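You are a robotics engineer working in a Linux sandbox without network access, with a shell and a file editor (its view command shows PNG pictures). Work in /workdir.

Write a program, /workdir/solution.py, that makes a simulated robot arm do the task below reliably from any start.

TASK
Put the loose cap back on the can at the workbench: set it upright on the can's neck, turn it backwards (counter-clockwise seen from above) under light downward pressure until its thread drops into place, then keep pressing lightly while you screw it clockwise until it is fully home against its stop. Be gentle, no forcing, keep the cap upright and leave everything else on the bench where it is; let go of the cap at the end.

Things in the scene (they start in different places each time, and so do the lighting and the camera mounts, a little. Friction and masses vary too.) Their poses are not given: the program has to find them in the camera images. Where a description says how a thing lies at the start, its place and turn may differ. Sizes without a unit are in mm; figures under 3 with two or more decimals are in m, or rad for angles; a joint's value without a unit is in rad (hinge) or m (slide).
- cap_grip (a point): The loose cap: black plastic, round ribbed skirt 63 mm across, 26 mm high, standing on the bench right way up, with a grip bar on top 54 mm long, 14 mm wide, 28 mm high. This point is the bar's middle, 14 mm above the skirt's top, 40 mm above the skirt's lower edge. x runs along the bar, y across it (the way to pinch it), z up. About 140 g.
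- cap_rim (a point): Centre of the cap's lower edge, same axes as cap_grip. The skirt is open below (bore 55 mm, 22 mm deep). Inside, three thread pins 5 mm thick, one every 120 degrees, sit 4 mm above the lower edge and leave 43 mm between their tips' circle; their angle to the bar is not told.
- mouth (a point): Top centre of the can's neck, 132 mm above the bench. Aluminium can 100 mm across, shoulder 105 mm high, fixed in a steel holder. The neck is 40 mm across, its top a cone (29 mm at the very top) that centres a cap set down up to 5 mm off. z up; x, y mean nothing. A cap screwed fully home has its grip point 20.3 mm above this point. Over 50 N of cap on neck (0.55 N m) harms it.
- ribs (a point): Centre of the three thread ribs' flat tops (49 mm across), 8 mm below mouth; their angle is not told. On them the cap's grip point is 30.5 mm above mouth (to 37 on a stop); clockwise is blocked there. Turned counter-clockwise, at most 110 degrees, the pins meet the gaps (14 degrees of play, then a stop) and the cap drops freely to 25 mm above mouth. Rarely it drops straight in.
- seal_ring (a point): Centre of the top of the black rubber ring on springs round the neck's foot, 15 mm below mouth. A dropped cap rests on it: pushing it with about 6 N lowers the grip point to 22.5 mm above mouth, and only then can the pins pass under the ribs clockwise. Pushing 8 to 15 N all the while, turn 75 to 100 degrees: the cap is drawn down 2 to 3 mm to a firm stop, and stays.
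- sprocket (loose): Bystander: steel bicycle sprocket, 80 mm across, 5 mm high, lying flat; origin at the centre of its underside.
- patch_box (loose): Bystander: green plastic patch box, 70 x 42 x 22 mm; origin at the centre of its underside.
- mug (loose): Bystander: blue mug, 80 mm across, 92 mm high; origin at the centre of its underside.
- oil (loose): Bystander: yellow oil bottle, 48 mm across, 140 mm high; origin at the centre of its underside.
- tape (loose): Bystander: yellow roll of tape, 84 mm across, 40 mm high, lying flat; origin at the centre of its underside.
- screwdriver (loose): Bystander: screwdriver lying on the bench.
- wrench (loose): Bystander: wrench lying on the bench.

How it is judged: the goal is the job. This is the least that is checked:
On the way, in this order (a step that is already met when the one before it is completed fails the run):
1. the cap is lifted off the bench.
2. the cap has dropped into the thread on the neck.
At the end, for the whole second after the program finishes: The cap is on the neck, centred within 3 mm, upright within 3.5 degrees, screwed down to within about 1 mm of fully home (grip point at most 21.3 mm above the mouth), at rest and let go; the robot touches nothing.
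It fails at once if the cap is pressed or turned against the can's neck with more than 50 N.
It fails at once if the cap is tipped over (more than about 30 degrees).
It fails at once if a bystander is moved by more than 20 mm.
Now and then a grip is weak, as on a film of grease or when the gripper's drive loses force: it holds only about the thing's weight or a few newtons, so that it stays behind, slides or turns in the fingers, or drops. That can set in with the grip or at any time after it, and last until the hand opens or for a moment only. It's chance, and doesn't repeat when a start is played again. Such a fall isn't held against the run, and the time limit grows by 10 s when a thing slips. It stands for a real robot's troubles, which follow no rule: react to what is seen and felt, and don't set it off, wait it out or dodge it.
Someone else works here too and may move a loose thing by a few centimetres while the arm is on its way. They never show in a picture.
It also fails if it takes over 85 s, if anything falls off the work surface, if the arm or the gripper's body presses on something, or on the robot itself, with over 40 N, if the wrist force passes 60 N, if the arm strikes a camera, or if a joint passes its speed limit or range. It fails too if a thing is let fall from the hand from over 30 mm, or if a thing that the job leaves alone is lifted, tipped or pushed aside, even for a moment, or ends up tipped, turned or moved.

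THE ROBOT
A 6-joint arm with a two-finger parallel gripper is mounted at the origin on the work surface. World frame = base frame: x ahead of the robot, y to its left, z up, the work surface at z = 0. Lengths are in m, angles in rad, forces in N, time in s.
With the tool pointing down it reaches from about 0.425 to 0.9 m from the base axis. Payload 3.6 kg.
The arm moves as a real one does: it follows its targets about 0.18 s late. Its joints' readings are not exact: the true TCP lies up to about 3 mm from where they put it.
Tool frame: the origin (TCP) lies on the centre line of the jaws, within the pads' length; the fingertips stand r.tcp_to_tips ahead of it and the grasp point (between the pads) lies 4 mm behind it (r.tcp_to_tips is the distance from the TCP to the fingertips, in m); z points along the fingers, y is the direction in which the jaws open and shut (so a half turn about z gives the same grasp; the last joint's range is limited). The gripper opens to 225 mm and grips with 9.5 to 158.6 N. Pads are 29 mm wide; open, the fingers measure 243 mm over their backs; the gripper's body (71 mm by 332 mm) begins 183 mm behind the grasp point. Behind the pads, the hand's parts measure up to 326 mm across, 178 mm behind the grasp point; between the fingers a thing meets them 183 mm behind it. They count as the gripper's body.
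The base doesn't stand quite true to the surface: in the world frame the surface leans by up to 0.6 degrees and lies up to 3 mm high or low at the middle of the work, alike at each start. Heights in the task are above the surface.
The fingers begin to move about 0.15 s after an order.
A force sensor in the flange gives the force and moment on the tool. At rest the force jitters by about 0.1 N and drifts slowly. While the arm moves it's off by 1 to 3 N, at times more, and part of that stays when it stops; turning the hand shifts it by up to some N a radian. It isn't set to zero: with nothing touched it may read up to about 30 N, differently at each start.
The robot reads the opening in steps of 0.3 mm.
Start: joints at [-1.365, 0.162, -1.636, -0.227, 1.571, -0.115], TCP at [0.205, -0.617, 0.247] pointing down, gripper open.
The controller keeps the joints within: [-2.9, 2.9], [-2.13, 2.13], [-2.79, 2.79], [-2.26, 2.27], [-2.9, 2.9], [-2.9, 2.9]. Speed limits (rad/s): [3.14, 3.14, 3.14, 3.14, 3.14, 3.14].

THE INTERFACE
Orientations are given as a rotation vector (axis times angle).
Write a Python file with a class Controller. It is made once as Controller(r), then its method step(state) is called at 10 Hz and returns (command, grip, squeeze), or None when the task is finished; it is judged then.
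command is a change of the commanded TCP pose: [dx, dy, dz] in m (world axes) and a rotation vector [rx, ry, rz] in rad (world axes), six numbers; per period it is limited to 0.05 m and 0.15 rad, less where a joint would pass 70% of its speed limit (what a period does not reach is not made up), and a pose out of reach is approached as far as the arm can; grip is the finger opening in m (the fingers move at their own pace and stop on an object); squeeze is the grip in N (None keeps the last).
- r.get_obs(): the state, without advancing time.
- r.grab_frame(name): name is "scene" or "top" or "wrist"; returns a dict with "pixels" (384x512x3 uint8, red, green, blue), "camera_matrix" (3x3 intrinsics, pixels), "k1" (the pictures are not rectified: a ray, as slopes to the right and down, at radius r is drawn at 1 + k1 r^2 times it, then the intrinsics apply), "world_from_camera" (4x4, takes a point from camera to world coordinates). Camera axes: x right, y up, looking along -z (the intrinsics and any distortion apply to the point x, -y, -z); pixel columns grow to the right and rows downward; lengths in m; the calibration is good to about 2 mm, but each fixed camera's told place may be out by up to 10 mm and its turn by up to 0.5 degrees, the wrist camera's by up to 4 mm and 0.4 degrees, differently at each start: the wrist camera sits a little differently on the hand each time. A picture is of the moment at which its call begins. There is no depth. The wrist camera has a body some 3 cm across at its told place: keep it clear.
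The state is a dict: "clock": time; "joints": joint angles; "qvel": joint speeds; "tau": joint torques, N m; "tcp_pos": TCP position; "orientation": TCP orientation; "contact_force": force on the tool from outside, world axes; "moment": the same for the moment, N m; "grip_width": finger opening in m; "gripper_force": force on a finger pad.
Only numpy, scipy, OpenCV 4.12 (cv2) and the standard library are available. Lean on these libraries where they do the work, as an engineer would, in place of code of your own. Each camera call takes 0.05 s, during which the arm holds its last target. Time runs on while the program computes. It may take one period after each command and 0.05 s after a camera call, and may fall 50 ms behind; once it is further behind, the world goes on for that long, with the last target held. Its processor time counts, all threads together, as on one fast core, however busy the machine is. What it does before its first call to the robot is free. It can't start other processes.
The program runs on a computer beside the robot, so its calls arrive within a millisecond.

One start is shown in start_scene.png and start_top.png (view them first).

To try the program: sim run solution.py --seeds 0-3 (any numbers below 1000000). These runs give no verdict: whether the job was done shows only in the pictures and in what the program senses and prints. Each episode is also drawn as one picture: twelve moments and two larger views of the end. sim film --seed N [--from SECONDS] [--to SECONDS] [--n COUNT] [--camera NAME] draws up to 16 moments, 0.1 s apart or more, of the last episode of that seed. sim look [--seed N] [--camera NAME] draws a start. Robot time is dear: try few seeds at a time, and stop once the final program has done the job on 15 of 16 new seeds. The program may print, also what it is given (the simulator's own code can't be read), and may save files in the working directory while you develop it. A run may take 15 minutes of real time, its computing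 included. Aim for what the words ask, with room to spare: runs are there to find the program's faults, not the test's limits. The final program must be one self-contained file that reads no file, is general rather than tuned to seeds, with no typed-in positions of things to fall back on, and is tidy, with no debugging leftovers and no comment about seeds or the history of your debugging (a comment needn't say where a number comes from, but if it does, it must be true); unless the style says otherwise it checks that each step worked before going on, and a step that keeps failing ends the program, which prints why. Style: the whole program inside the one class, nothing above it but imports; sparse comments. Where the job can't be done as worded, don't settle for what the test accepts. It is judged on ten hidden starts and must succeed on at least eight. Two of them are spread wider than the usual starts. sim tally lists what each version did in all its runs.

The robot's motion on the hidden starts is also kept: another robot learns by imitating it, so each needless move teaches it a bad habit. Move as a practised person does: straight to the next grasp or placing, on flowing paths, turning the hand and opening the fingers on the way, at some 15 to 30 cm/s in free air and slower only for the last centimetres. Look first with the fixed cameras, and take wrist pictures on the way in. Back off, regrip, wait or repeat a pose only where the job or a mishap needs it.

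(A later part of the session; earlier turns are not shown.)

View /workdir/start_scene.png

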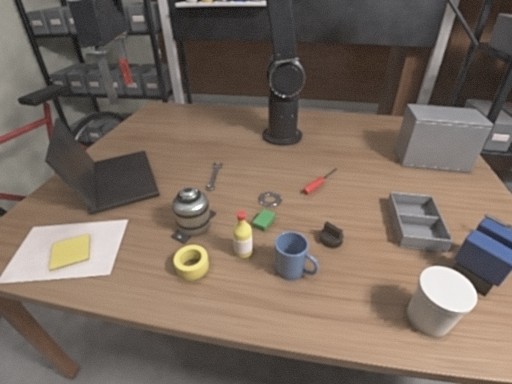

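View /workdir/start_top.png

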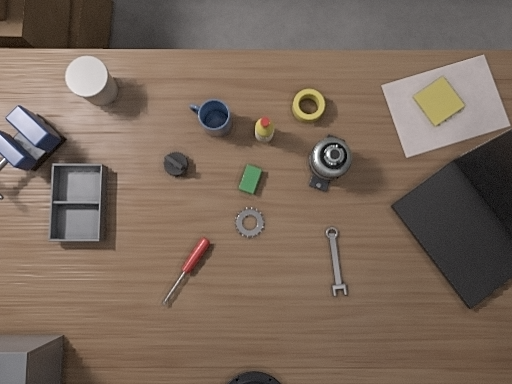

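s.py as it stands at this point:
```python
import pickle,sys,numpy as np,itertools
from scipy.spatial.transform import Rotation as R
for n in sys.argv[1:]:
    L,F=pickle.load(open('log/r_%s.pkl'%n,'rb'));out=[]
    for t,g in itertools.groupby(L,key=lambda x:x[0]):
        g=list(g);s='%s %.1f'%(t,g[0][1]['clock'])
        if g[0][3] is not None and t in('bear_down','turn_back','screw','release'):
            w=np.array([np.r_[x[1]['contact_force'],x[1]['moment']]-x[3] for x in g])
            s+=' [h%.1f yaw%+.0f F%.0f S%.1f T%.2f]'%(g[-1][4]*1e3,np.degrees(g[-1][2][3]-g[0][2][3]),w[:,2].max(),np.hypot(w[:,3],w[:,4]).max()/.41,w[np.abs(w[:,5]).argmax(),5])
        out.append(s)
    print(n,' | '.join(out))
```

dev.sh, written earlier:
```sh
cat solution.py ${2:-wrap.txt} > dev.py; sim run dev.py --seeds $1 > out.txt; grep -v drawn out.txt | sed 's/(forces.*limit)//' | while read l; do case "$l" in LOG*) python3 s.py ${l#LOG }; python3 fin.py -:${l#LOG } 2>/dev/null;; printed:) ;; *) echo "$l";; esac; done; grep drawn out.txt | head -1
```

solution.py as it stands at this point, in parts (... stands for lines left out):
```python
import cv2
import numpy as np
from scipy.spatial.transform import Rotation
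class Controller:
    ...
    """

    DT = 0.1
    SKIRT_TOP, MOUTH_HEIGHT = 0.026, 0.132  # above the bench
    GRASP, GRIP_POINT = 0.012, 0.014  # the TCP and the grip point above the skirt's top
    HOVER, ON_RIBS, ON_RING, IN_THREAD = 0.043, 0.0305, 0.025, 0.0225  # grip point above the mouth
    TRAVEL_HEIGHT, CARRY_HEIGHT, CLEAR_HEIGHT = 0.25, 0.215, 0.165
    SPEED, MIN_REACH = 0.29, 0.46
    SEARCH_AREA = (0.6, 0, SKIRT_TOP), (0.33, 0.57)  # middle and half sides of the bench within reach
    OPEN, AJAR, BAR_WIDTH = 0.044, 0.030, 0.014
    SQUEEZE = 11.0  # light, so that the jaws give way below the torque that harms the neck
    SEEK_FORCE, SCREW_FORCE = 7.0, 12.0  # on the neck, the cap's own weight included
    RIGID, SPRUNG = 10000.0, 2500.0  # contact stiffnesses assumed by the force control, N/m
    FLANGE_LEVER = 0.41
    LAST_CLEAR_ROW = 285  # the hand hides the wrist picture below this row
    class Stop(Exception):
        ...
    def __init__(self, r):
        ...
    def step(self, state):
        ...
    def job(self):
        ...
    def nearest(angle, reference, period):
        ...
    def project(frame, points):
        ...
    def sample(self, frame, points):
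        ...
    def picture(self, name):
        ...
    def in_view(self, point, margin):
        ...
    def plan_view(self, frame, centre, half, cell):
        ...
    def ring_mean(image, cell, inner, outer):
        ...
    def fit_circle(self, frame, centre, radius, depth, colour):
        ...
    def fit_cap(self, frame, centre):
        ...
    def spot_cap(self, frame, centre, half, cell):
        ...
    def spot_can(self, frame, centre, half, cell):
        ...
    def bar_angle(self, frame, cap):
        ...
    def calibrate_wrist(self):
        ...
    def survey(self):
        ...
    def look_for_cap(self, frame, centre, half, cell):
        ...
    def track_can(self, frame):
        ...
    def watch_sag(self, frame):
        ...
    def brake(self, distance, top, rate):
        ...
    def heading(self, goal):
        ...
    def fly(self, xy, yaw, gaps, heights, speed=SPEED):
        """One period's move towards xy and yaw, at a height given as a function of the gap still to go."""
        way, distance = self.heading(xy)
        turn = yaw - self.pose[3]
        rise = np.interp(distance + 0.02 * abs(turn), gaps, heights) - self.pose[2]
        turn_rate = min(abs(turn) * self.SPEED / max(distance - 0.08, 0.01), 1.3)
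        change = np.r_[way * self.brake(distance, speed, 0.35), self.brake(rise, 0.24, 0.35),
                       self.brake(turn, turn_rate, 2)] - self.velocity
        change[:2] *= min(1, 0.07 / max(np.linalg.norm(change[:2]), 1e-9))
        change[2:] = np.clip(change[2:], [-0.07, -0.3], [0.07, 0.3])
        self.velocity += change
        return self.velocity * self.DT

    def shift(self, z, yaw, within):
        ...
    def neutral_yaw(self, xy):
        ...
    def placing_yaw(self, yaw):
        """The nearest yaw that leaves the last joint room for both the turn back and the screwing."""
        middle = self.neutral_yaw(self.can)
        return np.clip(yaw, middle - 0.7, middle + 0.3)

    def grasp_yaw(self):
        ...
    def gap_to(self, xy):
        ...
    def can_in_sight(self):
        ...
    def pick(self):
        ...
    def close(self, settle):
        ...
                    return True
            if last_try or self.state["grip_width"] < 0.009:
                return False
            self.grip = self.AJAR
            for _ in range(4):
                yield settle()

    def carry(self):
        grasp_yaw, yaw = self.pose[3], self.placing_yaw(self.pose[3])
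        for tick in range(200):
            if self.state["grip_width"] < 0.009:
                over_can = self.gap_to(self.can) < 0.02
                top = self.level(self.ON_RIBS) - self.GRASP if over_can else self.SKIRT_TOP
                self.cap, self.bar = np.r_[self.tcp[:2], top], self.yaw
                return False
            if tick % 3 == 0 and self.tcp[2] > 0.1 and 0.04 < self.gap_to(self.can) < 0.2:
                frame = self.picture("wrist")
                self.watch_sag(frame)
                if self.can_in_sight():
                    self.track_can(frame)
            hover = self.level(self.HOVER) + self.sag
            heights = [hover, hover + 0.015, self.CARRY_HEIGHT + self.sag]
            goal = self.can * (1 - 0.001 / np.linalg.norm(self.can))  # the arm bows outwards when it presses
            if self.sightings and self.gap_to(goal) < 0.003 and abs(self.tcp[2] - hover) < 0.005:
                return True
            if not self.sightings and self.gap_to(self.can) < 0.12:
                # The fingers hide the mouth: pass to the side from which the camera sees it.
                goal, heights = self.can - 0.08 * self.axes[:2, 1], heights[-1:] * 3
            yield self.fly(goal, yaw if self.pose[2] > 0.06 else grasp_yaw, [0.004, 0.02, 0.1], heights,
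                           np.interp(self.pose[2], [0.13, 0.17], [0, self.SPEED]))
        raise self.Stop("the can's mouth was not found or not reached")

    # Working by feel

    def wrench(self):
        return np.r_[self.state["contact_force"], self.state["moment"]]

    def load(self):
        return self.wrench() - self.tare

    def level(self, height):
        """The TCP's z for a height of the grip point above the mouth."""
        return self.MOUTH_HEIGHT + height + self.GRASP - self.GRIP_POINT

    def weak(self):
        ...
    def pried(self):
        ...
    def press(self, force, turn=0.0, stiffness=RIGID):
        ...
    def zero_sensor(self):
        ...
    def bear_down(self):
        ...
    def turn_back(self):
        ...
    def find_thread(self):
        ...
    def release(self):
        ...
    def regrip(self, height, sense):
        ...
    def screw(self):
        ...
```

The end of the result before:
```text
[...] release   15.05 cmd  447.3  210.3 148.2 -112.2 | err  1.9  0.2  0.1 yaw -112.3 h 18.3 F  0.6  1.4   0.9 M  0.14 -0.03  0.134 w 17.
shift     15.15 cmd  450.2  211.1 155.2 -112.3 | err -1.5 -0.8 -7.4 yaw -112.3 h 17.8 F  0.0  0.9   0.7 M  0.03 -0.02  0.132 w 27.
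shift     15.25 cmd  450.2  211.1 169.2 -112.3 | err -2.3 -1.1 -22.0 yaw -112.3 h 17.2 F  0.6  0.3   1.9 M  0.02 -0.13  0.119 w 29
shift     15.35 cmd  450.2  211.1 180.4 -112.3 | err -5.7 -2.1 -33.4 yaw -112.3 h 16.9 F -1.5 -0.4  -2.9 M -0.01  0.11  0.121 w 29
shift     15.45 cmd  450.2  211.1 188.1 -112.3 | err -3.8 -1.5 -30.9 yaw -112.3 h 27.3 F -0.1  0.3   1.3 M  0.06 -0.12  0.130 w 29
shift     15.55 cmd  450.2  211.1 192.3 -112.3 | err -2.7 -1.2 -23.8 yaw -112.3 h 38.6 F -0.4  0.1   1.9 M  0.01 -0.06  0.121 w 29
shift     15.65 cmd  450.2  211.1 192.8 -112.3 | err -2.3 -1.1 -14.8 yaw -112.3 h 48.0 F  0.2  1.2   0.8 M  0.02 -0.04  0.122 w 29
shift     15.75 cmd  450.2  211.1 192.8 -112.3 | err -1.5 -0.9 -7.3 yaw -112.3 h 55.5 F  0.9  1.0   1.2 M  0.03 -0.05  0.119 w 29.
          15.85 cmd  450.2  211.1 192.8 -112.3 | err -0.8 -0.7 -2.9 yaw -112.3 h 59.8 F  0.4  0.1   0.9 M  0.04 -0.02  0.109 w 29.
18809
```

```bash
cd /workdir && cat fin.py l.py; ls -t log | head -40 | sed 's/r_//;s/.pkl//' | while read i; do python3 fin.py -:$i 2>/dev/null; done
```

```bash
cd /workdir && cat > vis.py <<'E'
import pickle,glob,os,numpy as np,cv2
from scipy.spatial.transform import Rotation as R
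from solution import Controller
img=np.full((700,700,3),255,np.uint8)
P=lambda x,y:(int(350+y*1500),int(350-x*1500))
for fn in sorted(glob.glob('log/r_*.pkl'),key=os.path.getmtime)[-70:]:
    try: log,fr=pickle.load(open(fn,'rb'))
    except Exception: continue
    z=[l for l in log if l[0]=='zero_sensor']
    if not z: continue
    can=z[-1][2][:2]; tc=[l[1]['clock'] for l in log if l[0]=='carry']
    c=Controller(None)
    for n,s,f in fr:
        if n!='wrist' or not tc[0]<=s['clock']<=tc[-1]: continue
        ax=R.from_rotvec(s['orientation']).as_matrix(); c.tcp=np.array(s['tcp_pos'])
        d=(np.r_[can,.132]-c.tcp)@ax
        g=c.spot_can(f,can,(.07,.07),.002)
        ok=g is not None and c.fit_circle(f,np.r_[g,.132],.012,0,[1,1,1])[1]>=.8
        ok2=c.fit_circle(f,np.r_[can,.132],.012,0,[1,1,1])[1]>=.8
        cv2.circle(img,P(*d[:2]),4,(0,160,0) if ok else (255,0,0) if ok2 else (0,0,255),-1)
for r in(.05,.1,.15,.2): cv2.circle(img,(350,350),int(r*1500),(180,180,180))
cv2.line(img,(0,350),(700,350),(180,180,180));cv2.line(img,(350,0),(350,700),(180,180,180))
cv2.imwrite('pics/vis.png',img)
log,fr=pickle.load(open('log/r_18809.pkl','rb'))
ims=[f['pixels'] for n,s,f in fr if 5<s['clock']<7.3]; print([round(s['clock'],2) for n,s,f in fr])
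while len(ims)%2: ims.append(ims[0]*0)
cv2.imwrite('pics/chk.png',np.vstack([np.hstack(ims[i:i+2]) for i in range(0,len(ims),2)])[...,::-1])
E
python3 vis.py
```

View /workdir/pics/vis.png

View /workdir/pics/chk.png

```text
import pickle,sys,numpy as np
from scipy.spatial.transform import Rotation as R
for grp in sys.argv[1:]:
    name,ns=grp.split(':')
    for n in ns.split(','):
        L,F=pickle.load(open('log/r_%s.pkl'%n,'rb'))
        ks=[k for k,x in enumerate(L) if x[0]=='screw'];i=ks[-1]
        yaw=lambda x:np.degrees(np.arctan2(*R.from_rotvec(x[1]['orientation']).as_matrix()[1::-1,0]))
        free=np.mean([x[1]['moment'][2] for x in L[i+5:i+8]])
        print('seed',name,n,'start %.1f end %.1f'%(yaw(L[ks[0]]),yaw(L[i+2])),'T',' '.join('%.2f%s'%(x[1]['moment'][2]-free,'*'*int((x[1]['grip_width']-.0138)/.00028)) for x in L[i-5:i+3]),'Fz',' '.join('%.0f'%(x[1]['contact_force'][2]-x[3][2]) for x in L[i-3:i+3]),'side %.1f'%(np.linalg.norm(L[i-2][1]['moment'][:2]-L[i-2][3][3:5])/.41))
import pickle,sys,numpy as np
from scipy.spatial.transform import Rotation as R
L,F=pickle.load(open('log/r_%s.pkl'%sys.argv[1],'rb'))
a=float(sys.argv[2]) if len(sys.argv)>2 else None;b=float(sys.argv[3]) if len(sys.argv)>3 else 999
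for t,st,p,tare,h,g in L:
    if (a is None and tare is None) or (a is not None and not a<=st['clock']<=b): continue
    m=R.from_rotvec(st['orientation']).as_matrix();w=np.r_[st['contact_force'],st['moment']]-(0 if tare is None else tare)
    print('%-9s %5.2f cmd %6.1f %6.1f %5.1f %6.1f | err %4.1f %4.1f %4.1f yaw %6.1f h %4.1f F %4.1f %4.1f %5.1f M %5.2f %5.2f %6.3f w %4.1f %4.1f'%(t[:9],st['clock'],*p[:3]*1e3,np.degrees(p[3]),*(st['tcp_pos']-p[:3])*1e3,np.degrees(np.arctan2(m[1,0],m[0,0])),h*1e3,*w,st['grip_width']*1e3,st['gripper_force']))
seed - 18809 start -22.8 end -112.3 T 0.19 0.20 0.27* 0.29* 0.33* 0.36** 0.37*** 0.37*** Fz 18 19 19 19 18 17 side 3.1
seed - 7567 start -32.2 end -133.2 T 0.35 0.32 0.31 0.28 0.38* 0.43* 0.41*** 0.38*** Fz 12 12 12 13 17 17 side 0.3
seed - 7568 start -39.3 end -134.3 T 0.18 0.17 0.19 0.18 0.19 0.30* 0.35** 0.39** Fz 12 12 12 15 16 16 side 0.6
seed - 4425 start -55.5 end -154.3 T 0.30 0.31 0.33 0.34 0.39* 0.44* 0.45** 0.46** Fz 14 15 19 20 20 20 side 4.5
seed - 4428 start 67.6 end -23.3 T 0.24 0.22 0.22 0.20 0.24 0.34* 0.38** 0.36** Fz 10 11 12 14 16 17 side 0.3
seed - 4427 start 7.7 end -87.1 T 0.24 0.23 0.20 0.19 0.20 0.30* 0.33* 0.35* Fz 13 13 13 14 18 18 side 4.2
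seed - 4429 start -12.1 end -103.0 T 0.24* 0.25* 0.25* 0.26* 0.34* 0.35* 0.36** 0.37** Fz 15 15 15 14 14 14 side 0.4
seed - 24398 start -11.7 end -102.6 T 0.19 0.20 0.19 0.18 0.27* 0.36** 0.37*** 0.38*** Fz 13 13 12 11 10 15 side 2.7
seed - 23677 start -29.0 end -127.4 T 0.46* 0.45* 0.43* 0.41* 0.42* 0.40*** 0.37*** 0.37*** Fz 17 16 20 19 18 18 side 3.1
seed - 23674 start -2.5 end -93.5 T 0.21 0.21 0.20 0.22 0.27 0.38* 0.38** 0.36** Fz 11 12 12 12 12 17 side 1.5
seed - 23671 start 7.6 end -87.1 T 0.29 0.27 0.26 0.24 0.28 0.34* 0.31* 0.29* Fz 14 14 14 15 15 15 side 4.2
seed - 21624 start -55.5 end -148.6 T 0.22 0.20 0.20 0.22 0.28 0.32* 0.31* 0.34* Fz 10 10 13 15 15 15 side 1.4
seed - 21621 start -39.3 end -135.8 T 0.29* 0.28* 0.30* 0.29* 0.35* 0.37** 0.38*** 0.42*** Fz 20 20 20 16 15 15 side 0.7
seed - 21622 start -15.5 end -102.6 T 0.17 0.16 0.18 0.19 0.26* 0.33* 0.37* 0.38* Fz 11 12 12 12 12 12 side 0.3
seed - 21623 start 67.5 end -23.3 T 0.33 0.32 0.33 0.31 0.36* 0.36** 0.37** 0.36*** Fz 16 17 18 16 19 20 side 2.7
seed - 16832 start 18.3 end -77.5 T 0.21 0.21 0.20 0.19 0.25 0.31* 0.32* 0.33* Fz 10 10 11 10 10 10 side 1.0
seed - 17426 start 13.5 end -83.0 T 0.22 0.23 0.19 0.20 0.22 0.35* 0.33* 0.36** Fz 11 11 11 11 13 13 side 0.6
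seed - 17430 start 38.5 end -53.9 T 0.18 0.18 0.21 0.20 0.28* 0.39** 0.45*** 0.44*** Fz 11 10 13 15 14 13 side 0.3
seed - 16838 start 6.3 end -86.9 T 0.31* 0.32* 0.32* 0.33* 0.33* 0.39** 0.35** 0.34** Fz 16 16 16 14 15 13 side 4.2
seed - 16836 start 67.5 end -2.1 T 0.23 0.20 0.20 0.19 0.18 0.28* 0.24* 0.25* Fz 10 9 9 15 16 16 side 1.7
seed - 16834 start -3.1 end -97.0 T 0.24 0.24 0.26 0.22 0.33 0.37* 0.35** 0.40** Fz 11 11 12 12 17 16 side 0.5
seed - 8511 start 69.2 end -24.7 T 0.21 0.24 0.19 0.22 0.22 0.31* 0.37** 0.38** Fz 11 12 12 13 11 11 side 0.3
seed - 9593 start 42.2 end -53.9 T 0.15 0.15 0.15 0.17 0.19 0.38* 0.42** 0.44** Fz 10 11 10 10 10 11 side 0.2
seed - 8609 start 0.3 end -78.5 T 0.27 0.23 0.25 0.22 0.29* 0.32* 0.32** 0.33** Fz 13 13 17 19 19 19 side 6.2
seed - 9247 start 9.9 end -82.6 T 0.25 0.26 0.24 0.24 0.23 0.33* 0.34* 0.36* Fz 11 12 11 12 12 12 side 0.0
seed - 5501 start 8.3 end -97.0 T 0.27 0.25 0.25 0.23 0.23 0.37* 0.33** 0.37** Fz 12 13 12 12 10 11 side 0.7
seed - 5496 start 13.3 end -78.4 T 0.20 0.20 0.22 0.21 0.24 0.31* 0.32* 0.37* Fz 11 12 10 8 9 10 side 0.8
seed - 5492 start 11.5 end -82.3 T 0.11 0.09 0.13 0.14 0.21 0.32* 0.38** 0.35** Fz 11 11 11 12 15 15 side 0.4
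seed - 30323 start 18.6 end -77.0 T 0.05 0.08 0.10 0.14 0.15 0.37* 0.42*** 0.43*** Fz 12 12 13 11 10 10 side 0.4
seed - 30147 start 20.5 end -73.0 T 0.19 0.20 0.18 0.18 0.15 0.30* 0.34* 0.36* Fz 11 11 11 12 12 12 side 0.7
seed - 30236 start -0.6 end -96.2 T 0.13 0.14 0.12 0.13 0.12 0.33* 0.38** 0.36** Fz 11 11 10 11 10 11 side 0.5
seed - 30144 start 34.8 end -60.7 T 0.22 0.20 0.22 0.19 0.23 0.37* 0.39** 0.39** Fz 11 11 11 12 10 10 side 0.5
seed - 27218 start 67.0 end -28.5 T 0.19 0.17 0.20 0.19 0.25 0.37* 0.40*** 0.43*** Fz 11 11 11 11 10 10 side 0.3
seed - 27221 start -55.5 end -147.3 T 0.28 0.28 0.29 0.36* 0.38* 0.37** 0.35** 0.35** Fz 13 17 19 19 18 19 side 2.5
seed - 27220 start 0.9 end -92.7 T 0.24 0.24 0.25 0.25 0.29 0.42* 0.42*** 0.45*** Fz 13 13 13 13 11 11 side 0.4
seed - 27215 start 34.0 end -59.6 T 0.12 0.12 0.13 0.15 0.18 0.31* 0.34** 0.36** Fz 13 12 13 13 12 12 side 0.1
seed - 22098 start -31.4 end -121.7 T 0.13 0.14 0.15 0.14 0.21 0.34* 0.36** 0.38*** Fz 12 12 12 13 11 11 side 0.5
```

```text
[0.0, 0.0, 1.9, 2.25, 2.6, 2.95, 3.3, 5.95, 6.3, 6.95, 7.3]
```

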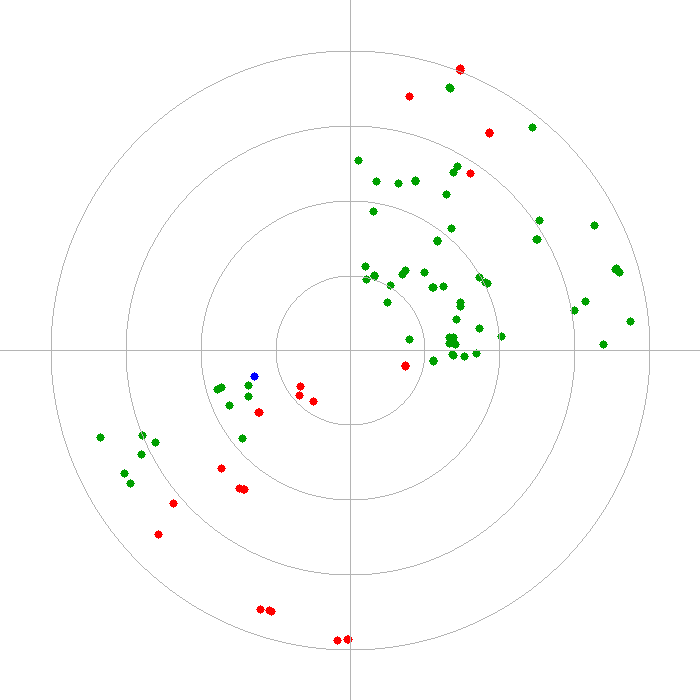

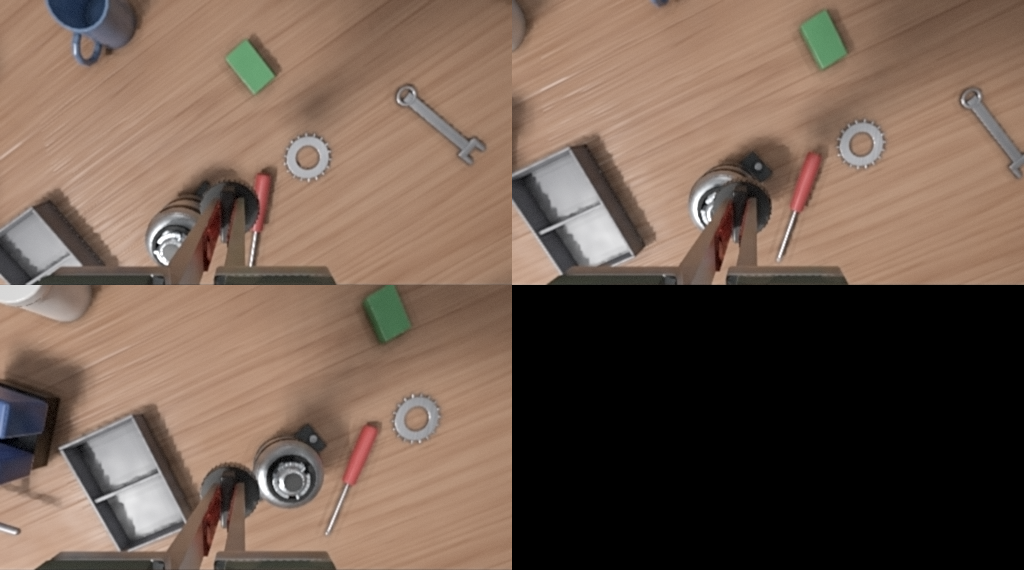

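```bash
cd /workdir && cp solution.py sol_v_before_yaw.py.bak && python3 - <<'E'
s=open('solution.py').read()
def rep(a,b):
    global s
    assert s.count(a)==1,a
    s=s.replace(a,b)
rep('''        """The nearest yaw that leaves the last joint room for both the turn back and the screwing."""
        middle = self.neutral_yaw(self.can)
        return np.clip(yaw, middle - 0.7, middle + 0.3)
''','''        """The nearest yaw that keeps the can in view on the way and leaves room to turn back and to screw."""
        middle, (dx, dy) = self.neutral_yaw(self.can), self.can - self.cap[:2]
        course = self.nearest(np.arctan2(dy, dx), middle, 2 * np.pi)
        return np.clip(np.clip(yaw, course - 1.7, course + 1.7), middle - 0.7, middle + 0.3)
''')
rep('''        grasp_yaw, yaw = self.pose[3], self.placing_yaw(self.pose[3])
''','''        grasp_yaw, yaw, next_look = self.pose[3], self.placing_yaw(self.pose[3]), 0
''')
rep('''            if tick % 3 == 0 and self.tcp[2] > 0.1 and 0.04 < self.gap_to(self.can) < 0.2:
                frame = self.picture("wrist")
                self.watch_sag(frame)
                if self.can_in_sight():
                    self.track_can(frame)
''','''            if tick >= next_look and self.tcp[2] > 0.1 and 0.04 < self.gap_to(self.can) < 0.2:
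                frame = self.picture("wrist")
                self.watch_sag(frame)
                if self.can_in_sight():
                    self.track_can(frame)
                next_look = tick + (3 if self.sightings else 1)
''')
rep('''self.gap_to(self.can) < 0.12:
                # The fingers''','''self.gap_to(self.can) < 0.1:
                # The fingers''')
open('solution.py','w').write(s)
E
cp wrap.txt more.txt; cat >> more.txt <<'E'
    def screw(s):
        ok = yield from super().screw()
        if ok:
            print('first: bar', round(np.degrees(s.yaw+s.pried()),1))
            for k in range(2):
                yield from s.regrip(s.IN_THREAD,-1)
                for _ in range(60):
                    f=s.load()[2]
                    if s.pried()>0.025: break
                    yield s.press(11,-0.015 if f>8 else 0, s.SPRUNG if f<10 else s.RIGID)
                print('again: bar', round(np.degrees(s.yaw+s.pried()),1),'Fz',round(f,1))
        return ok
E
bash dev.sh 102,105,4 more.txt
```

```text
seed 102: ran (26.05 s)
peaks : {'wrist_N': 13.48, 'joint_speed': 0.32}; upsets: ['cap was moved 26 mm at 2.0 s']
Firm stop after 95 degrees.
first: bar 5.8
Taking a fresh hold of the cap.
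again: bar 7.4 Fz 1.6
Taking a fresh hold of the cap.
again: bar 6.4 Fz 11.8
The cap is home.
20189 pick 0.0 | close 3.6 | carry 4.2 | zero_sensor 7.0 | bear_down 7.2 [h36.3 yaw+0 F8 S2.7 T0.05] | turn_back 8.6 [h36.2 yaw+13 F9 S1.4 T-0.06] | bear_down 9.1 [h30.6 yaw+0 F3 S4.0 T-0.06] | turn_back 10.1 [h30.2 yaw+88 F11 S1.8 T-0.11] | bear_down 12.6 [h20.6 yaw+0 F8 S3.1 T0.04] | screw 14.3 [h19.0 yaw-96 F14 S2.4 T0.28] | release 17.9 [h18.9 yaw+0 F10 S2.4 T0.35] | shift 18.1 | close 19.2 | release 21.2 [h23.0 yaw+0 F2 S5.8 T0.20] | shift 21.6 | close 22.6 | screw 22.9 [h22.0 yaw-4 F12 S7.3 T0.38] | release 23.8 [h21.5 yaw+0 F12 S5.9 T0.41] | shift 24.1 |  24.8
seed - 20189 start 101.9 end 4.2 T 0.22* 0.23* 0.23* 0.24* 0.36* 0.40** 0.43*** 0.40**** Fz 11 11 12 12 12 12 side 6.7
seed 105: ran (21.25 s)
peaks : {'wrist_N': 13.44, 'joint_speed': 0.24}; upsets: ['cap was moved 29 mm at 2.3 s']
Firm stop after 88 degrees.
first: bar -66.3
Taking a fresh hold of the cap.
again: bar -67.0 Fz 10.1
Taking a fresh hold of the cap.
again: bar -66.9 Fz 10.2
The cap is home.
20188 pick 0.0 | close 3.6 | carry 4.2 | zero_sensor 6.8 | bear_down 7.0 [h21.1 yaw+0 F8 S3.7 T0.16] | screw 10.6 [h19.6 yaw-90 F15 S2.2 T0.55] | release 13.7 [h19.1 yaw+0 F13 S2.1 T0.63] | shift 13.9 | close 15.2 | screw 15.6 [h22.3 yaw-4 F11 S3.7 T0.62] | release 16.4 [h21.7 yaw+0 F10 S1.7 T0.66] | shift 16.6 | close 17.9 | screw 18.2 [h22.4 yaw-3 F12 S4.9 T0.60] | release 18.9 [h21.7 yaw+0 F10 S1.6 T0.67] | shift 19.2 |  19.9
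seed - 20188 start 23.3 end -69.1 T 0.19* 0.20* 0.25* 0.23* 0.28* 0.35** 0.42*** 0.40**** Fz 11 11 12 11 10 10 side 4.8
seed 4: ran (25.2 s)
peaks : {'wrist_N': 15.18, 'joint_speed': 0.26}
Firm stop after 91 degrees.
first: bar -14.4
Taking a fresh hold of the cap.
again: bar -15.1 Fz 14.1
Taking a fresh hold of the cap.
again: bar -15.8 Fz 10.6
The cap is home.
20190 pick 0.0 | close 4.3 | carry 4.8 | zero_sensor 8.5 | bear_down 8.8 [h30.8 yaw+0 F8 S1.6 T-0.02] | turn_back 10.7 [h30.5 yaw+76 F9 S1.5 T-0.12] | bear_down 12.9 [h21.3 yaw+0 F8 S2.2 T-0.04] | screw 14.5 [h19.4 yaw-92 F13 S2.8 T0.30] | release 17.7 [h18.6 yaw+0 F16 S3.3 T0.39] | shift 18.0 | close 19.2 | screw 19.6 [h21.8 yaw-4 F13 S6.0 T0.40] | release 20.4 [h21.2 yaw+0 F15 S2.4 T0.44] | shift 20.7 | close 21.8 | screw 22.2 [h22.2 yaw-4 F12 S5.2 T0.42] | release 22.9 [h21.6 yaw+0 F11 S1.6 T0.44] | shift 23.2 |  23.9
seed - 20190 start 77.5 end -18.0 T 0.15* 0.19* 0.19* 0.17* 0.31** 0.38** 0.41*** 0.39**** Fz 11 11 11 12 11 10 side 4.9
3 run
seed 4 drawn, picture: /workdir/pics/film_74_4.png
```

```bash
cd /workdir && python3 l.py 20190 4.7 8.6 | cut -c1-85; python3 - <<'E'
import pickle,numpy as np,cv2
from scipy.spatial.transform import Rotation as R
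from solution import Controller
for i in (20189,20188,20190):
    log,fr=pickle.load(open(f'log/r_{i}.pkl','rb'))
    can=[l for l in log if l[0]=='zero_sensor'][-1][2][:2]
    c=Controller(None); ims=[]
    for n,s,f in fr:
        if s['clock']<4.8: continue
        ax=R.from_rotvec(s['orientation']).as_matrix(); c.tcp=np.array(s['tcp_pos'])
        d=(np.r_[can,.132]-c.tcp)@ax
        g=c.spot_can(f,can,(.07,.07),.002)
        print(i,round(s['clock'],2),d.round(3),g,c.fit_circle(f,np.r_[can if g is None else g,.132],.012,0,[1,1,1]))
        ims.append(f['pixels'])
ims=ims[:6]
while len(ims)%2: ims.append(ims[0]*0)
cv2.imwrite('pics/chk.png',np.vstack([np.hstack(ims[i:i+2]) for i in range(0,len(ims),2)])[...,::-1])
E
```

View /workdir/pics/chk.png

```text
close      4.70 cmd  657.1 -113.7  38.0  -88.5 | err  0.4  0.5  0.8 yaw  -88.4 h -91.
carry      4.80 cmd  657.1 -113.7  45.0  -88.5 | err  0.4  0.1 -6.2 yaw  -88.5 h -91.
carry      4.90 cmd  657.1 -113.7  59.0  -88.5 | err  0.4 -0.1 -20.2 yaw  -88.5 h -91
carry      5.00 cmd  657.1 -113.7  80.0  -88.5 | err -1.3  0.2 -41.1 yaw  -88.5 h -91
carry      5.10 cmd  657.1 -113.7 104.0  -86.8 | err -5.3  1.3 -59.0 yaw  -88.5 h -85
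carry      5.20 cmd  657.1 -113.7 128.0  -83.3 | err -4.3  1.0 -66.4 yaw  -88.5 h -68
carry      5.30 cmd  657.1 -113.7 151.0  -78.2 | err -3.6  0.7 -68.5 yaw  -87.9 h -47
carry      5.40 cmd  656.2 -106.7 170.5  -71.3 | err -2.1 -6.4 -65.1 yaw  -85.5 h -24
carry      5.55 cmd  654.4  -92.8 186.5  -63.9 | err  0.4 -20.5 -50.5 yaw  -80.3 h  5
carry      5.70 cmd  651.7  -72.0 199.0  -56.4 | err  1.7 -38.7 -41.4 yaw  -74.1 h 27
carry      5.85 cmd  648.1  -44.2 207.9  -49.0 | err  3.8 -55.2 -33.2 yaw  -67.0 h 44
carry      6.00 cmd  644.5  -16.5 213.4  -41.5 | err  5.1 -64.4 -25.0 yaw  -59.6 h 58
carry      6.15 cmd  641.4    7.9 215.0  -34.1 | err  5.3 -63.6 -16.5 yaw  -52.2 h 68
carry      6.30 cmd  638.7   28.7 210.6  -26.6 | err  4.9 -57.4 -5.3 yaw  -44.7 h 75.
carry      6.45 cmd  642.5   52.3 213.2  -19.4 | err  0.4 -56.3 -2.6 yaw  -37.2 h 80.
carry      6.60 cmd  649.9   76.3 215.0  -13.4 | err -9.7 -58.0 -5.2 yaw  -29.8 h 79.
carry      6.75 cmd  653.7   97.9 215.0   -8.5 | err -13.6 -56.6 -4.5 yaw  -22.6 h 80
carry      6.90 cmd  654.3  116.7 215.0   -4.7 | err -7.8 -52.1 -1.4 yaw  -16.3 h 83.
carry      7.00 cmd  652.7  132.2 215.0   -2.1 | err -2.9 -51.0 -1.0 yaw  -12.3 h 84.
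carry      7.10 cmd  649.2  144.4 215.0   -0.6 | err  2.6 -45.1 -0.9 yaw   -8.4 h 84.
carry      7.20 cmd  644.4  152.9 215.0   -0.4 | err  7.3 -36.6 -0.8 yaw   -5.1 h 84.
carry      7.30 cmd  640.5  154.6 208.6   -0.4 | err  9.6 -23.0  6.1 yaw   -2.7 h 84.
carry      7.45 cmd  637.6  149.3 206.5   -0.4 | err  9.1 -2.2  8.3 yaw   -1.0 h 84.8
carry      7.55 cmd  636.4  137.2 204.7   -0.4 | err  7.2 14.0  6.7 yaw   -0.6 h 81.3
carry      7.65 cmd  637.3  118.9 200.8   -0.4 | err  2.4 32.0  6.2 yaw   -0.4 h 77.0
carry      7.80 cmd  638.1  104.0 195.6   -0.4 | err -1.2 37.9  9.2 yaw   -0.2 h 74.8
carry      7.90 cmd  638.6   92.7 190.5   -0.4 | err -1.5 36.8 12.2 yaw   -0.2 h 72.7
carry      8.00 cmd  639.1   84.9 184.0   -0.4 | err -1.2 29.8 14.9 yaw   -0.3 h 68.9
carry      8.10 cmd  639.3   80.5 177.1   -0.4 | err -0.9 20.8 17.2 yaw   -0.4 h 64.3
carry      8.20 cmd  639.3   80.0 173.2   -0.4 | err -0.2 11.1 17.1 yaw   -0.4 h 60.4
carry      8.30 cmd  639.3   80.0 173.0   -0.4 | err  0.7  4.5 13.2 yaw   -0.4 h 56.2
carry      8.40 cmd  639.3   80.0 173.0   -0.4 | err  0.4  1.3  7.3 yaw   -0.4 h 50.3
zero_sens  8.50 cmd  639.3   80.0 172.4   -0.4 | err  0.1  0.3  4.2 yaw   -0.4 h 46.6
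zero_sens  8.60 cmd  639.3   80.0 171.8   -0.4 | err  0.2 -0.1  3.2 yaw   -0.4 h 45.0
20189 5.75 [-0.122 -0.123  0.083] None (array([0.44700206, 0.21022198, 0.132     ]), np.float64(0.26666666666666666))
20189 5.9 [-0.08  -0.109  0.083] None (array([0.44724736, 0.20933764, 0.132     ]), np.float64(0.8333333333333334))
20189 6.05 [-0.051 -0.092  0.082] [0.44698758 0.2093787 ] (array([0.44789221, 0.20980083, 0.132     ]), np.float64(0.9833333333333333))
20189 6.4 [-0.015 -0.042  0.075] None (array([0.44859785, 0.21060923, 0.132     ]), np.float64(0.6))
20188 5.65 [ 0.075 -0.144  0.078] [0.62078502 0.13473613] (array([0.6205209 , 0.13462587, 0.132     ]), np.float64(1.0))
20188 6.0 [ 0.038 -0.071  0.078] [0.62278502 0.13473613] (array([0.62161132, 0.13493578, 0.132     ]), np.float64(1.0))
20190 5.4 [-0.194 -0.    -0.026] None (array([0.63930428, 0.08000531, 0.132     ]), np.float64(0.0))
20190 5.55 [-0.193 -0.017  0.004] None (array([0.63930428, 0.08000531, 0.132     ]), np.float64(0.0))
20190 5.7 [-0.187 -0.039  0.026] None (array([0.63930428, 0.08000531, 0.132     ]), np.float64(0.0))
20190 5.85 [-0.17  -0.059  0.043] None (array([0.63930428, 0.08000531, 0.132     ]), np.float64(0.0))
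20190 6.0 [-0.144 -0.073  0.057] None (array([0.63930428, 0.08000531, 0.132     ]), np.float64(0.0))
20190 6.15 [-0.111 -0.078  0.067] None (array([0.64160106, 0.07896539, 0.132     ]), np.float64(0.25))
20190 6.3 [-0.079 -0.075  0.073] None (array([0.63972781, 0.07850861, 0.132     ]), np.float64(0.5))
20190 6.45 [-0.053 -0.065  0.079] None (array([0.63905347, 0.07861954, 0.132     ]), np.float64(0.6166666666666667))
20190 6.6 [-0.031 -0.053  0.078] None (array([0.6389543 , 0.07876626, 0.132     ]), np.float64(0.6333333333333333))
20190 6.75 [-0.015 -0.036  0.078] [0.64130428 0.07800531] (array([0.64022014, 0.07791775, 0.132     ]), np.float64(0.5166666666666667))
20190 7.3 [-0.008  0.052  0.083] [0.64130428 0.08000531] (array([0.64063755, 0.07996682, 0.132     ]), np.float64(1.0))
20190 7.65 [0.    0.071 0.075] [0.64130428 0.08000531] (array([0.64095863, 0.08050924, 0.132     ]), np.float64(1.0))
```

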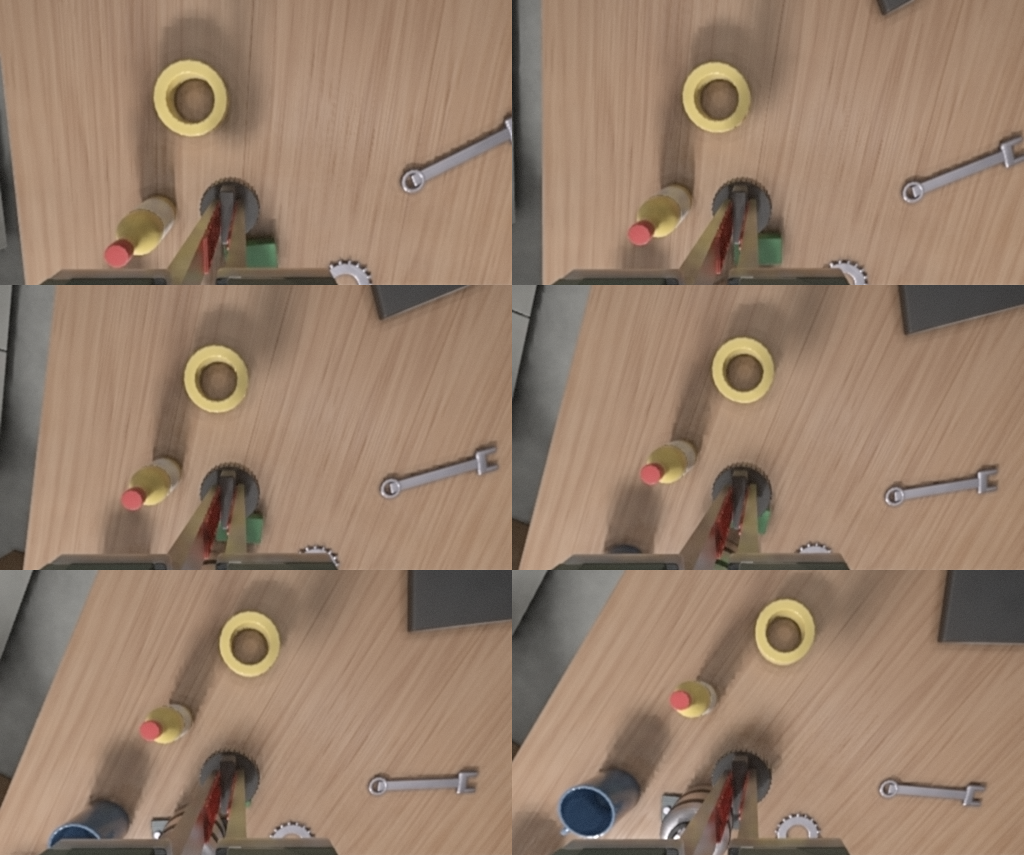

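```bash
cd /workdir && python3 - <<'E'
s=open('solution.py').read()
def rep(a,b):
    global s
    assert s.count(a)==1,a
    s=s.replace(a,b)
i=s.index('    def carry(self):'); j=s.index('    # Working by feel')
s=s[:i]+'''    def carry(self):
        grasp_yaw, yaw, hidden = self.pose[3], self.placing_yaw(self.pose[3]), False
        for tick in range(200):
            gap = self.gap_to(self.can)
            if self.state["grip_width"] < 0.009:
                top = self.level(self.ON_RIBS) - self.GRASP if gap < 0.02 else self.SKIRT_TOP
                self.cap, self.bar = np.r_[self.tcp[:2], top], self.yaw
                return False
            urgent = not self.sightings and self.can_in_sight()
            if (tick % 3 == 0 or urgent) and self.tcp[2] > 0.1 and 0.04 < gap < 0.2:
                frame = self.picture("wrist")
                self.watch_sag(frame)
                if self.can_in_sight():
                    self.track_can(frame)
            hover = self.level(self.HOVER) + self.sag
            heights = [hover, hover + 0.015, self.CARRY_HEIGHT + self.sag]
            speed = np.interp(self.pose[2], [0.13, 0.17], [0, self.SPEED])
            goal = self.can * (1 - 0.001 / np.linalg.norm(self.can))  # the arm bows outwards when it presses
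            if not self.sightings:
                # The fingers hide the mouth from close by: finish turning first, or else pass to the clear side.
                heights, hidden = heights[-1:] * 3, hidden or gap < 0.065
                room, turn = np.linalg.norm(goal - self.pose[:2]) - 0.09, abs(yaw - self.pose[3]) - 0.35
                if hidden:
                    goal = self.can - 0.08 * self.axes[:2, 1]
                elif turn > 0:
                    speed = min(speed, max(room * self.TURN_RATE / turn, 0.08))
            elif self.gap_to(goal) < 0.003 and abs(self.tcp[2] - hover) < 0.005:
                return True
            yield self.fly(goal, yaw if self.pose[2] > 0.06 else grasp_yaw, [0.004, 0.02, 0.1], heights, speed)
        raise self.Stop("the can's mouth was not found or not reached")

'''+s[j:]
rep("SPEED, MIN_REACH = 0.29, 0.46","SPEED, TURN_RATE, MIN_REACH = 0.29, 1.4, 0.46")
rep("max(distance - 0.08, 0.01), 1.3)","max(distance - 0.1, 0.01), self.TURN_RATE)")
open('solution.py','w').write(s)
E
cat > cv.py <<'E'
import pickle,sys,numpy as np
from scipy.spatial.transform import Rotation as R
from solution import Controller
for i in sys.argv[1:]:
    log,fr=pickle.load(open(f'log/r_{i}.pkl','rb'))
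    can=[l for l in log if l[0]=='zero_sensor'][-1][2][:2]
    C=[l for l in log if l[0]=='carry']
    P=np.array([l[1]['tcp_pos'] for l in C]);T=np.array([l[1]['clock'] for l in C])
    print(i,'speed cm/s',(np.linalg.norm(np.diff(P,axis=0),axis=1)/np.diff(T)*100).round().astype(int).tolist())
    c=Controller(None)
    for n,s,f in fr:
        if s['clock']<T[0]: continue
        ax=R.from_rotvec(s['orientation']).as_matrix(); c.tcp=np.array(s['tcp_pos'])
        g=c.spot_can(f,can,(.07,.07),.002)
        print('  ',round(s['clock'],2),((np.r_[can,.132]-c.tcp)@ax).round(3),g is not None,round(c.fit_circle(f,np.r_[can if g is None else g,.132],.012,0,[1,1,1])[1],2))
E
bash dev.sh 4,102,23 | tee o.txt; python3 cv.py $(awk '/pick 0.0/{print $1}' o.txt)
```

```text
seed 4: ran (19.35 s)
peaks : {'wrist_N': 11.55, 'joint_speed': 0.35}
Firm stop after 95 degrees.
The cap is home.
22638 pick 0.0 | close 4.3 | carry 4.8 | zero_sensor 7.2 | bear_down 7.5 [h31.0 yaw+0 F6 S3.6 T0.02] | turn_back 9.3 [h30.0 yaw+80 F12 S3.0 T-0.18] | bear_down 11.7 [h21.4 yaw+0 F8 S2.3 T-0.08] | screw 13.4 [h19.4 yaw-96 F13 S4.9 T0.38] | release 17.1 [h18.8 yaw+0 F10 S4.5 T0.37] | shift 17.4 |  18.1
seed - 22638 start 81.3 end -15.1 T 0.15 0.16 0.15 0.16 0.27 0.35* 0.34** 0.34** Fz 12 12 12 10 10 10 side 0.5
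seed 102: ran (28.95 s)
peaks : {'wrist_N': 22.63, 'joint_speed': 0.34}; upsets: ['cap was moved 26 mm at 2.0 s']
The cap is not in the hand; fetching it again.
Taking a fresh hold of the cap.
Taking a fresh hold of the cap.
Taking a fresh hold of the cap.
Firm stop after 92 degrees.
The cap is home.
22637 pick 0.0 | close 4.1 | carry 4.6 | pick 5.0 | close 6.5 | carry 7.0 | zero_sensor 9.8 | bear_down 10.1 [h41.6 yaw+0 F8 S2.4 T-0.05] | release 10.7 [h40.9 yaw+0 F9 S2.8 T-0.03] | shift 10.9 | close 11.3 | bear_down 11.8 [h31.2 yaw+0 F8 S6.4 T0.10] | turn_back 12.1 [h30.6 yaw-4 F13 S6.3 T-0.43] | bear_down 12.8 [h30.6 yaw+0 F8 S4.6 T0.16] | turn_back 13.1 [h30.2 yaw-2 F11 S4.1 T-0.41] | bear_down 13.8 [h29.9 yaw+0 F8 S1.7 T0.21] | turn_back 14.1 [h29.9 yaw-4 F10 S2.8 T0.39] | bear_down 14.4 [h29.9 yaw+0 F7 S1.6 T0.44] | release 14.8 [h29.2 yaw+0 F10 S2.4 T0.42] | shift 15.1 | close 16.1 | release 18.1 [h30.8 yaw+0 F12 S4.7 T0.26] | shift 18.4 | close 19.6 | bear_down 20.1 [h30.1 yaw+0 F8 S2.8 T0.03] | turn_back 20.9 [h28.3 yaw+8 F9 S4.6 T-0.38] | bear_down 21.9 [h23.5 yaw+0 F8 S2.4 T-0.11] | screw 23.2 [h18.0 yaw-94 F20 S10.3 T0.43] | release 26.6 [h16.4 yaw+0 F21 S7.4 T0.42] | shift 26.9 |  27.6
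seed - 22637 start -15.7 end -110.0 T 0.26* 0.28* 0.28* 0.29* 0.29* 0.29** 0.28**** 0.27**** Fz 15 14 14 20 20 21 side 8.3
seed 23: ran (20.9 s, 0.05 s of it while the program computed)
peaks : {'wrist_N': 12.46, 'joint_speed': 0.27}; upsets: ['cap was moved 27 mm at 1.6 s']
The cap is not in the hand; fetching it again.
Firm stop after 88 degrees.
The cap is home.
22639 pick 0.0 | close 3.8 | carry 4.2 | pick 4.7 | close 6.2 | carry 6.7 | zero_sensor 9.5 | bear_down 9.8 [h30.8 yaw+0 F8 S1.7 T-0.02] | turn_back 11.5 [h30.6 yaw+80 F11 S2.8 T-0.83] | bear_down 13.8 [h21.7 yaw+0 F8 S3.7 T-0.95] | screw 15.5 [h19.3 yaw-90 F14 S3.8 T-0.96] | release 18.6 [h19.1 yaw+0 F11 S4.6 T0.36] | shift 18.9 |  19.6
seed - 22639 start 77.3 end -12.5 T 0.23 0.25 0.24 0.23 0.25 0.32* 0.35* 0.34* Fz 13 12 13 12 11 11 side 0.4
3 run
seed 4 drawn, picture: /workdir/pics/film_77_4.png
22638 speed cm/s [0, 2, 7, 17, 21, 23, 20, 16, 19, 17, 15, 17, 14, 12, 16, 17, 14, 14, 13, 12, 9]
   5.4 [-0.193 -0.004 -0.026] False 0.0
   5.75 [-0.173 -0.057  0.037] False 0.0
   6.1 [-0.101 -0.093  0.071] False 0.57
   6.25 [-0.07  -0.093  0.076] True 1.0
   6.5 [-0.035 -0.076  0.081] True 0.98
22637 speed cm/s [0, 3, 8, 0, 0, 3, 8, 16, 21, 23, 23, 21, 20, 22, 25, 28, 28, 28, 29, 29, 29, 25, 18, 17, 17, 14, 11, 10, 8]
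   5.0 [-0.332  0.153 -0.067] False 0.0
   5.35 [-0.334  0.145 -0.014] False 0.0
   5.7 [-0.319  0.179 -0.006] False 0.0
   6.05 [-0.328  0.163 -0.052] False 0.0
   8.7 [-0.083 -0.118  0.083] False 0.93
   8.85 [-0.048 -0.096  0.081] True 0.88
   9.2 [-0.015 -0.044  0.075] False 0.67
22639 speed cm/s [0, 2, 8, 0, 0, 2, 8, 16, 21, 23, 23, 21, 21, 22, 26, 28, 28, 29, 29, 29, 29, 25, 20, 20, 21, 17, 14, 14, 12, 9]
   4.65 [-0.399 -0.068 -0.067] False 0.0
   5.0 [-0.396 -0.074 -0.014] False 0.0
   5.35 [-0.403 -0.036 -0.006] False 0.0
   5.7 [-0.403 -0.049 -0.052] False 0.0
   8.35 [-0.069 -0.168  0.083] True 0.92
   8.5 [-0.041 -0.138  0.083] True 0.88
   8.85 [-0.009 -0.072  0.08 ] True 1.0
```

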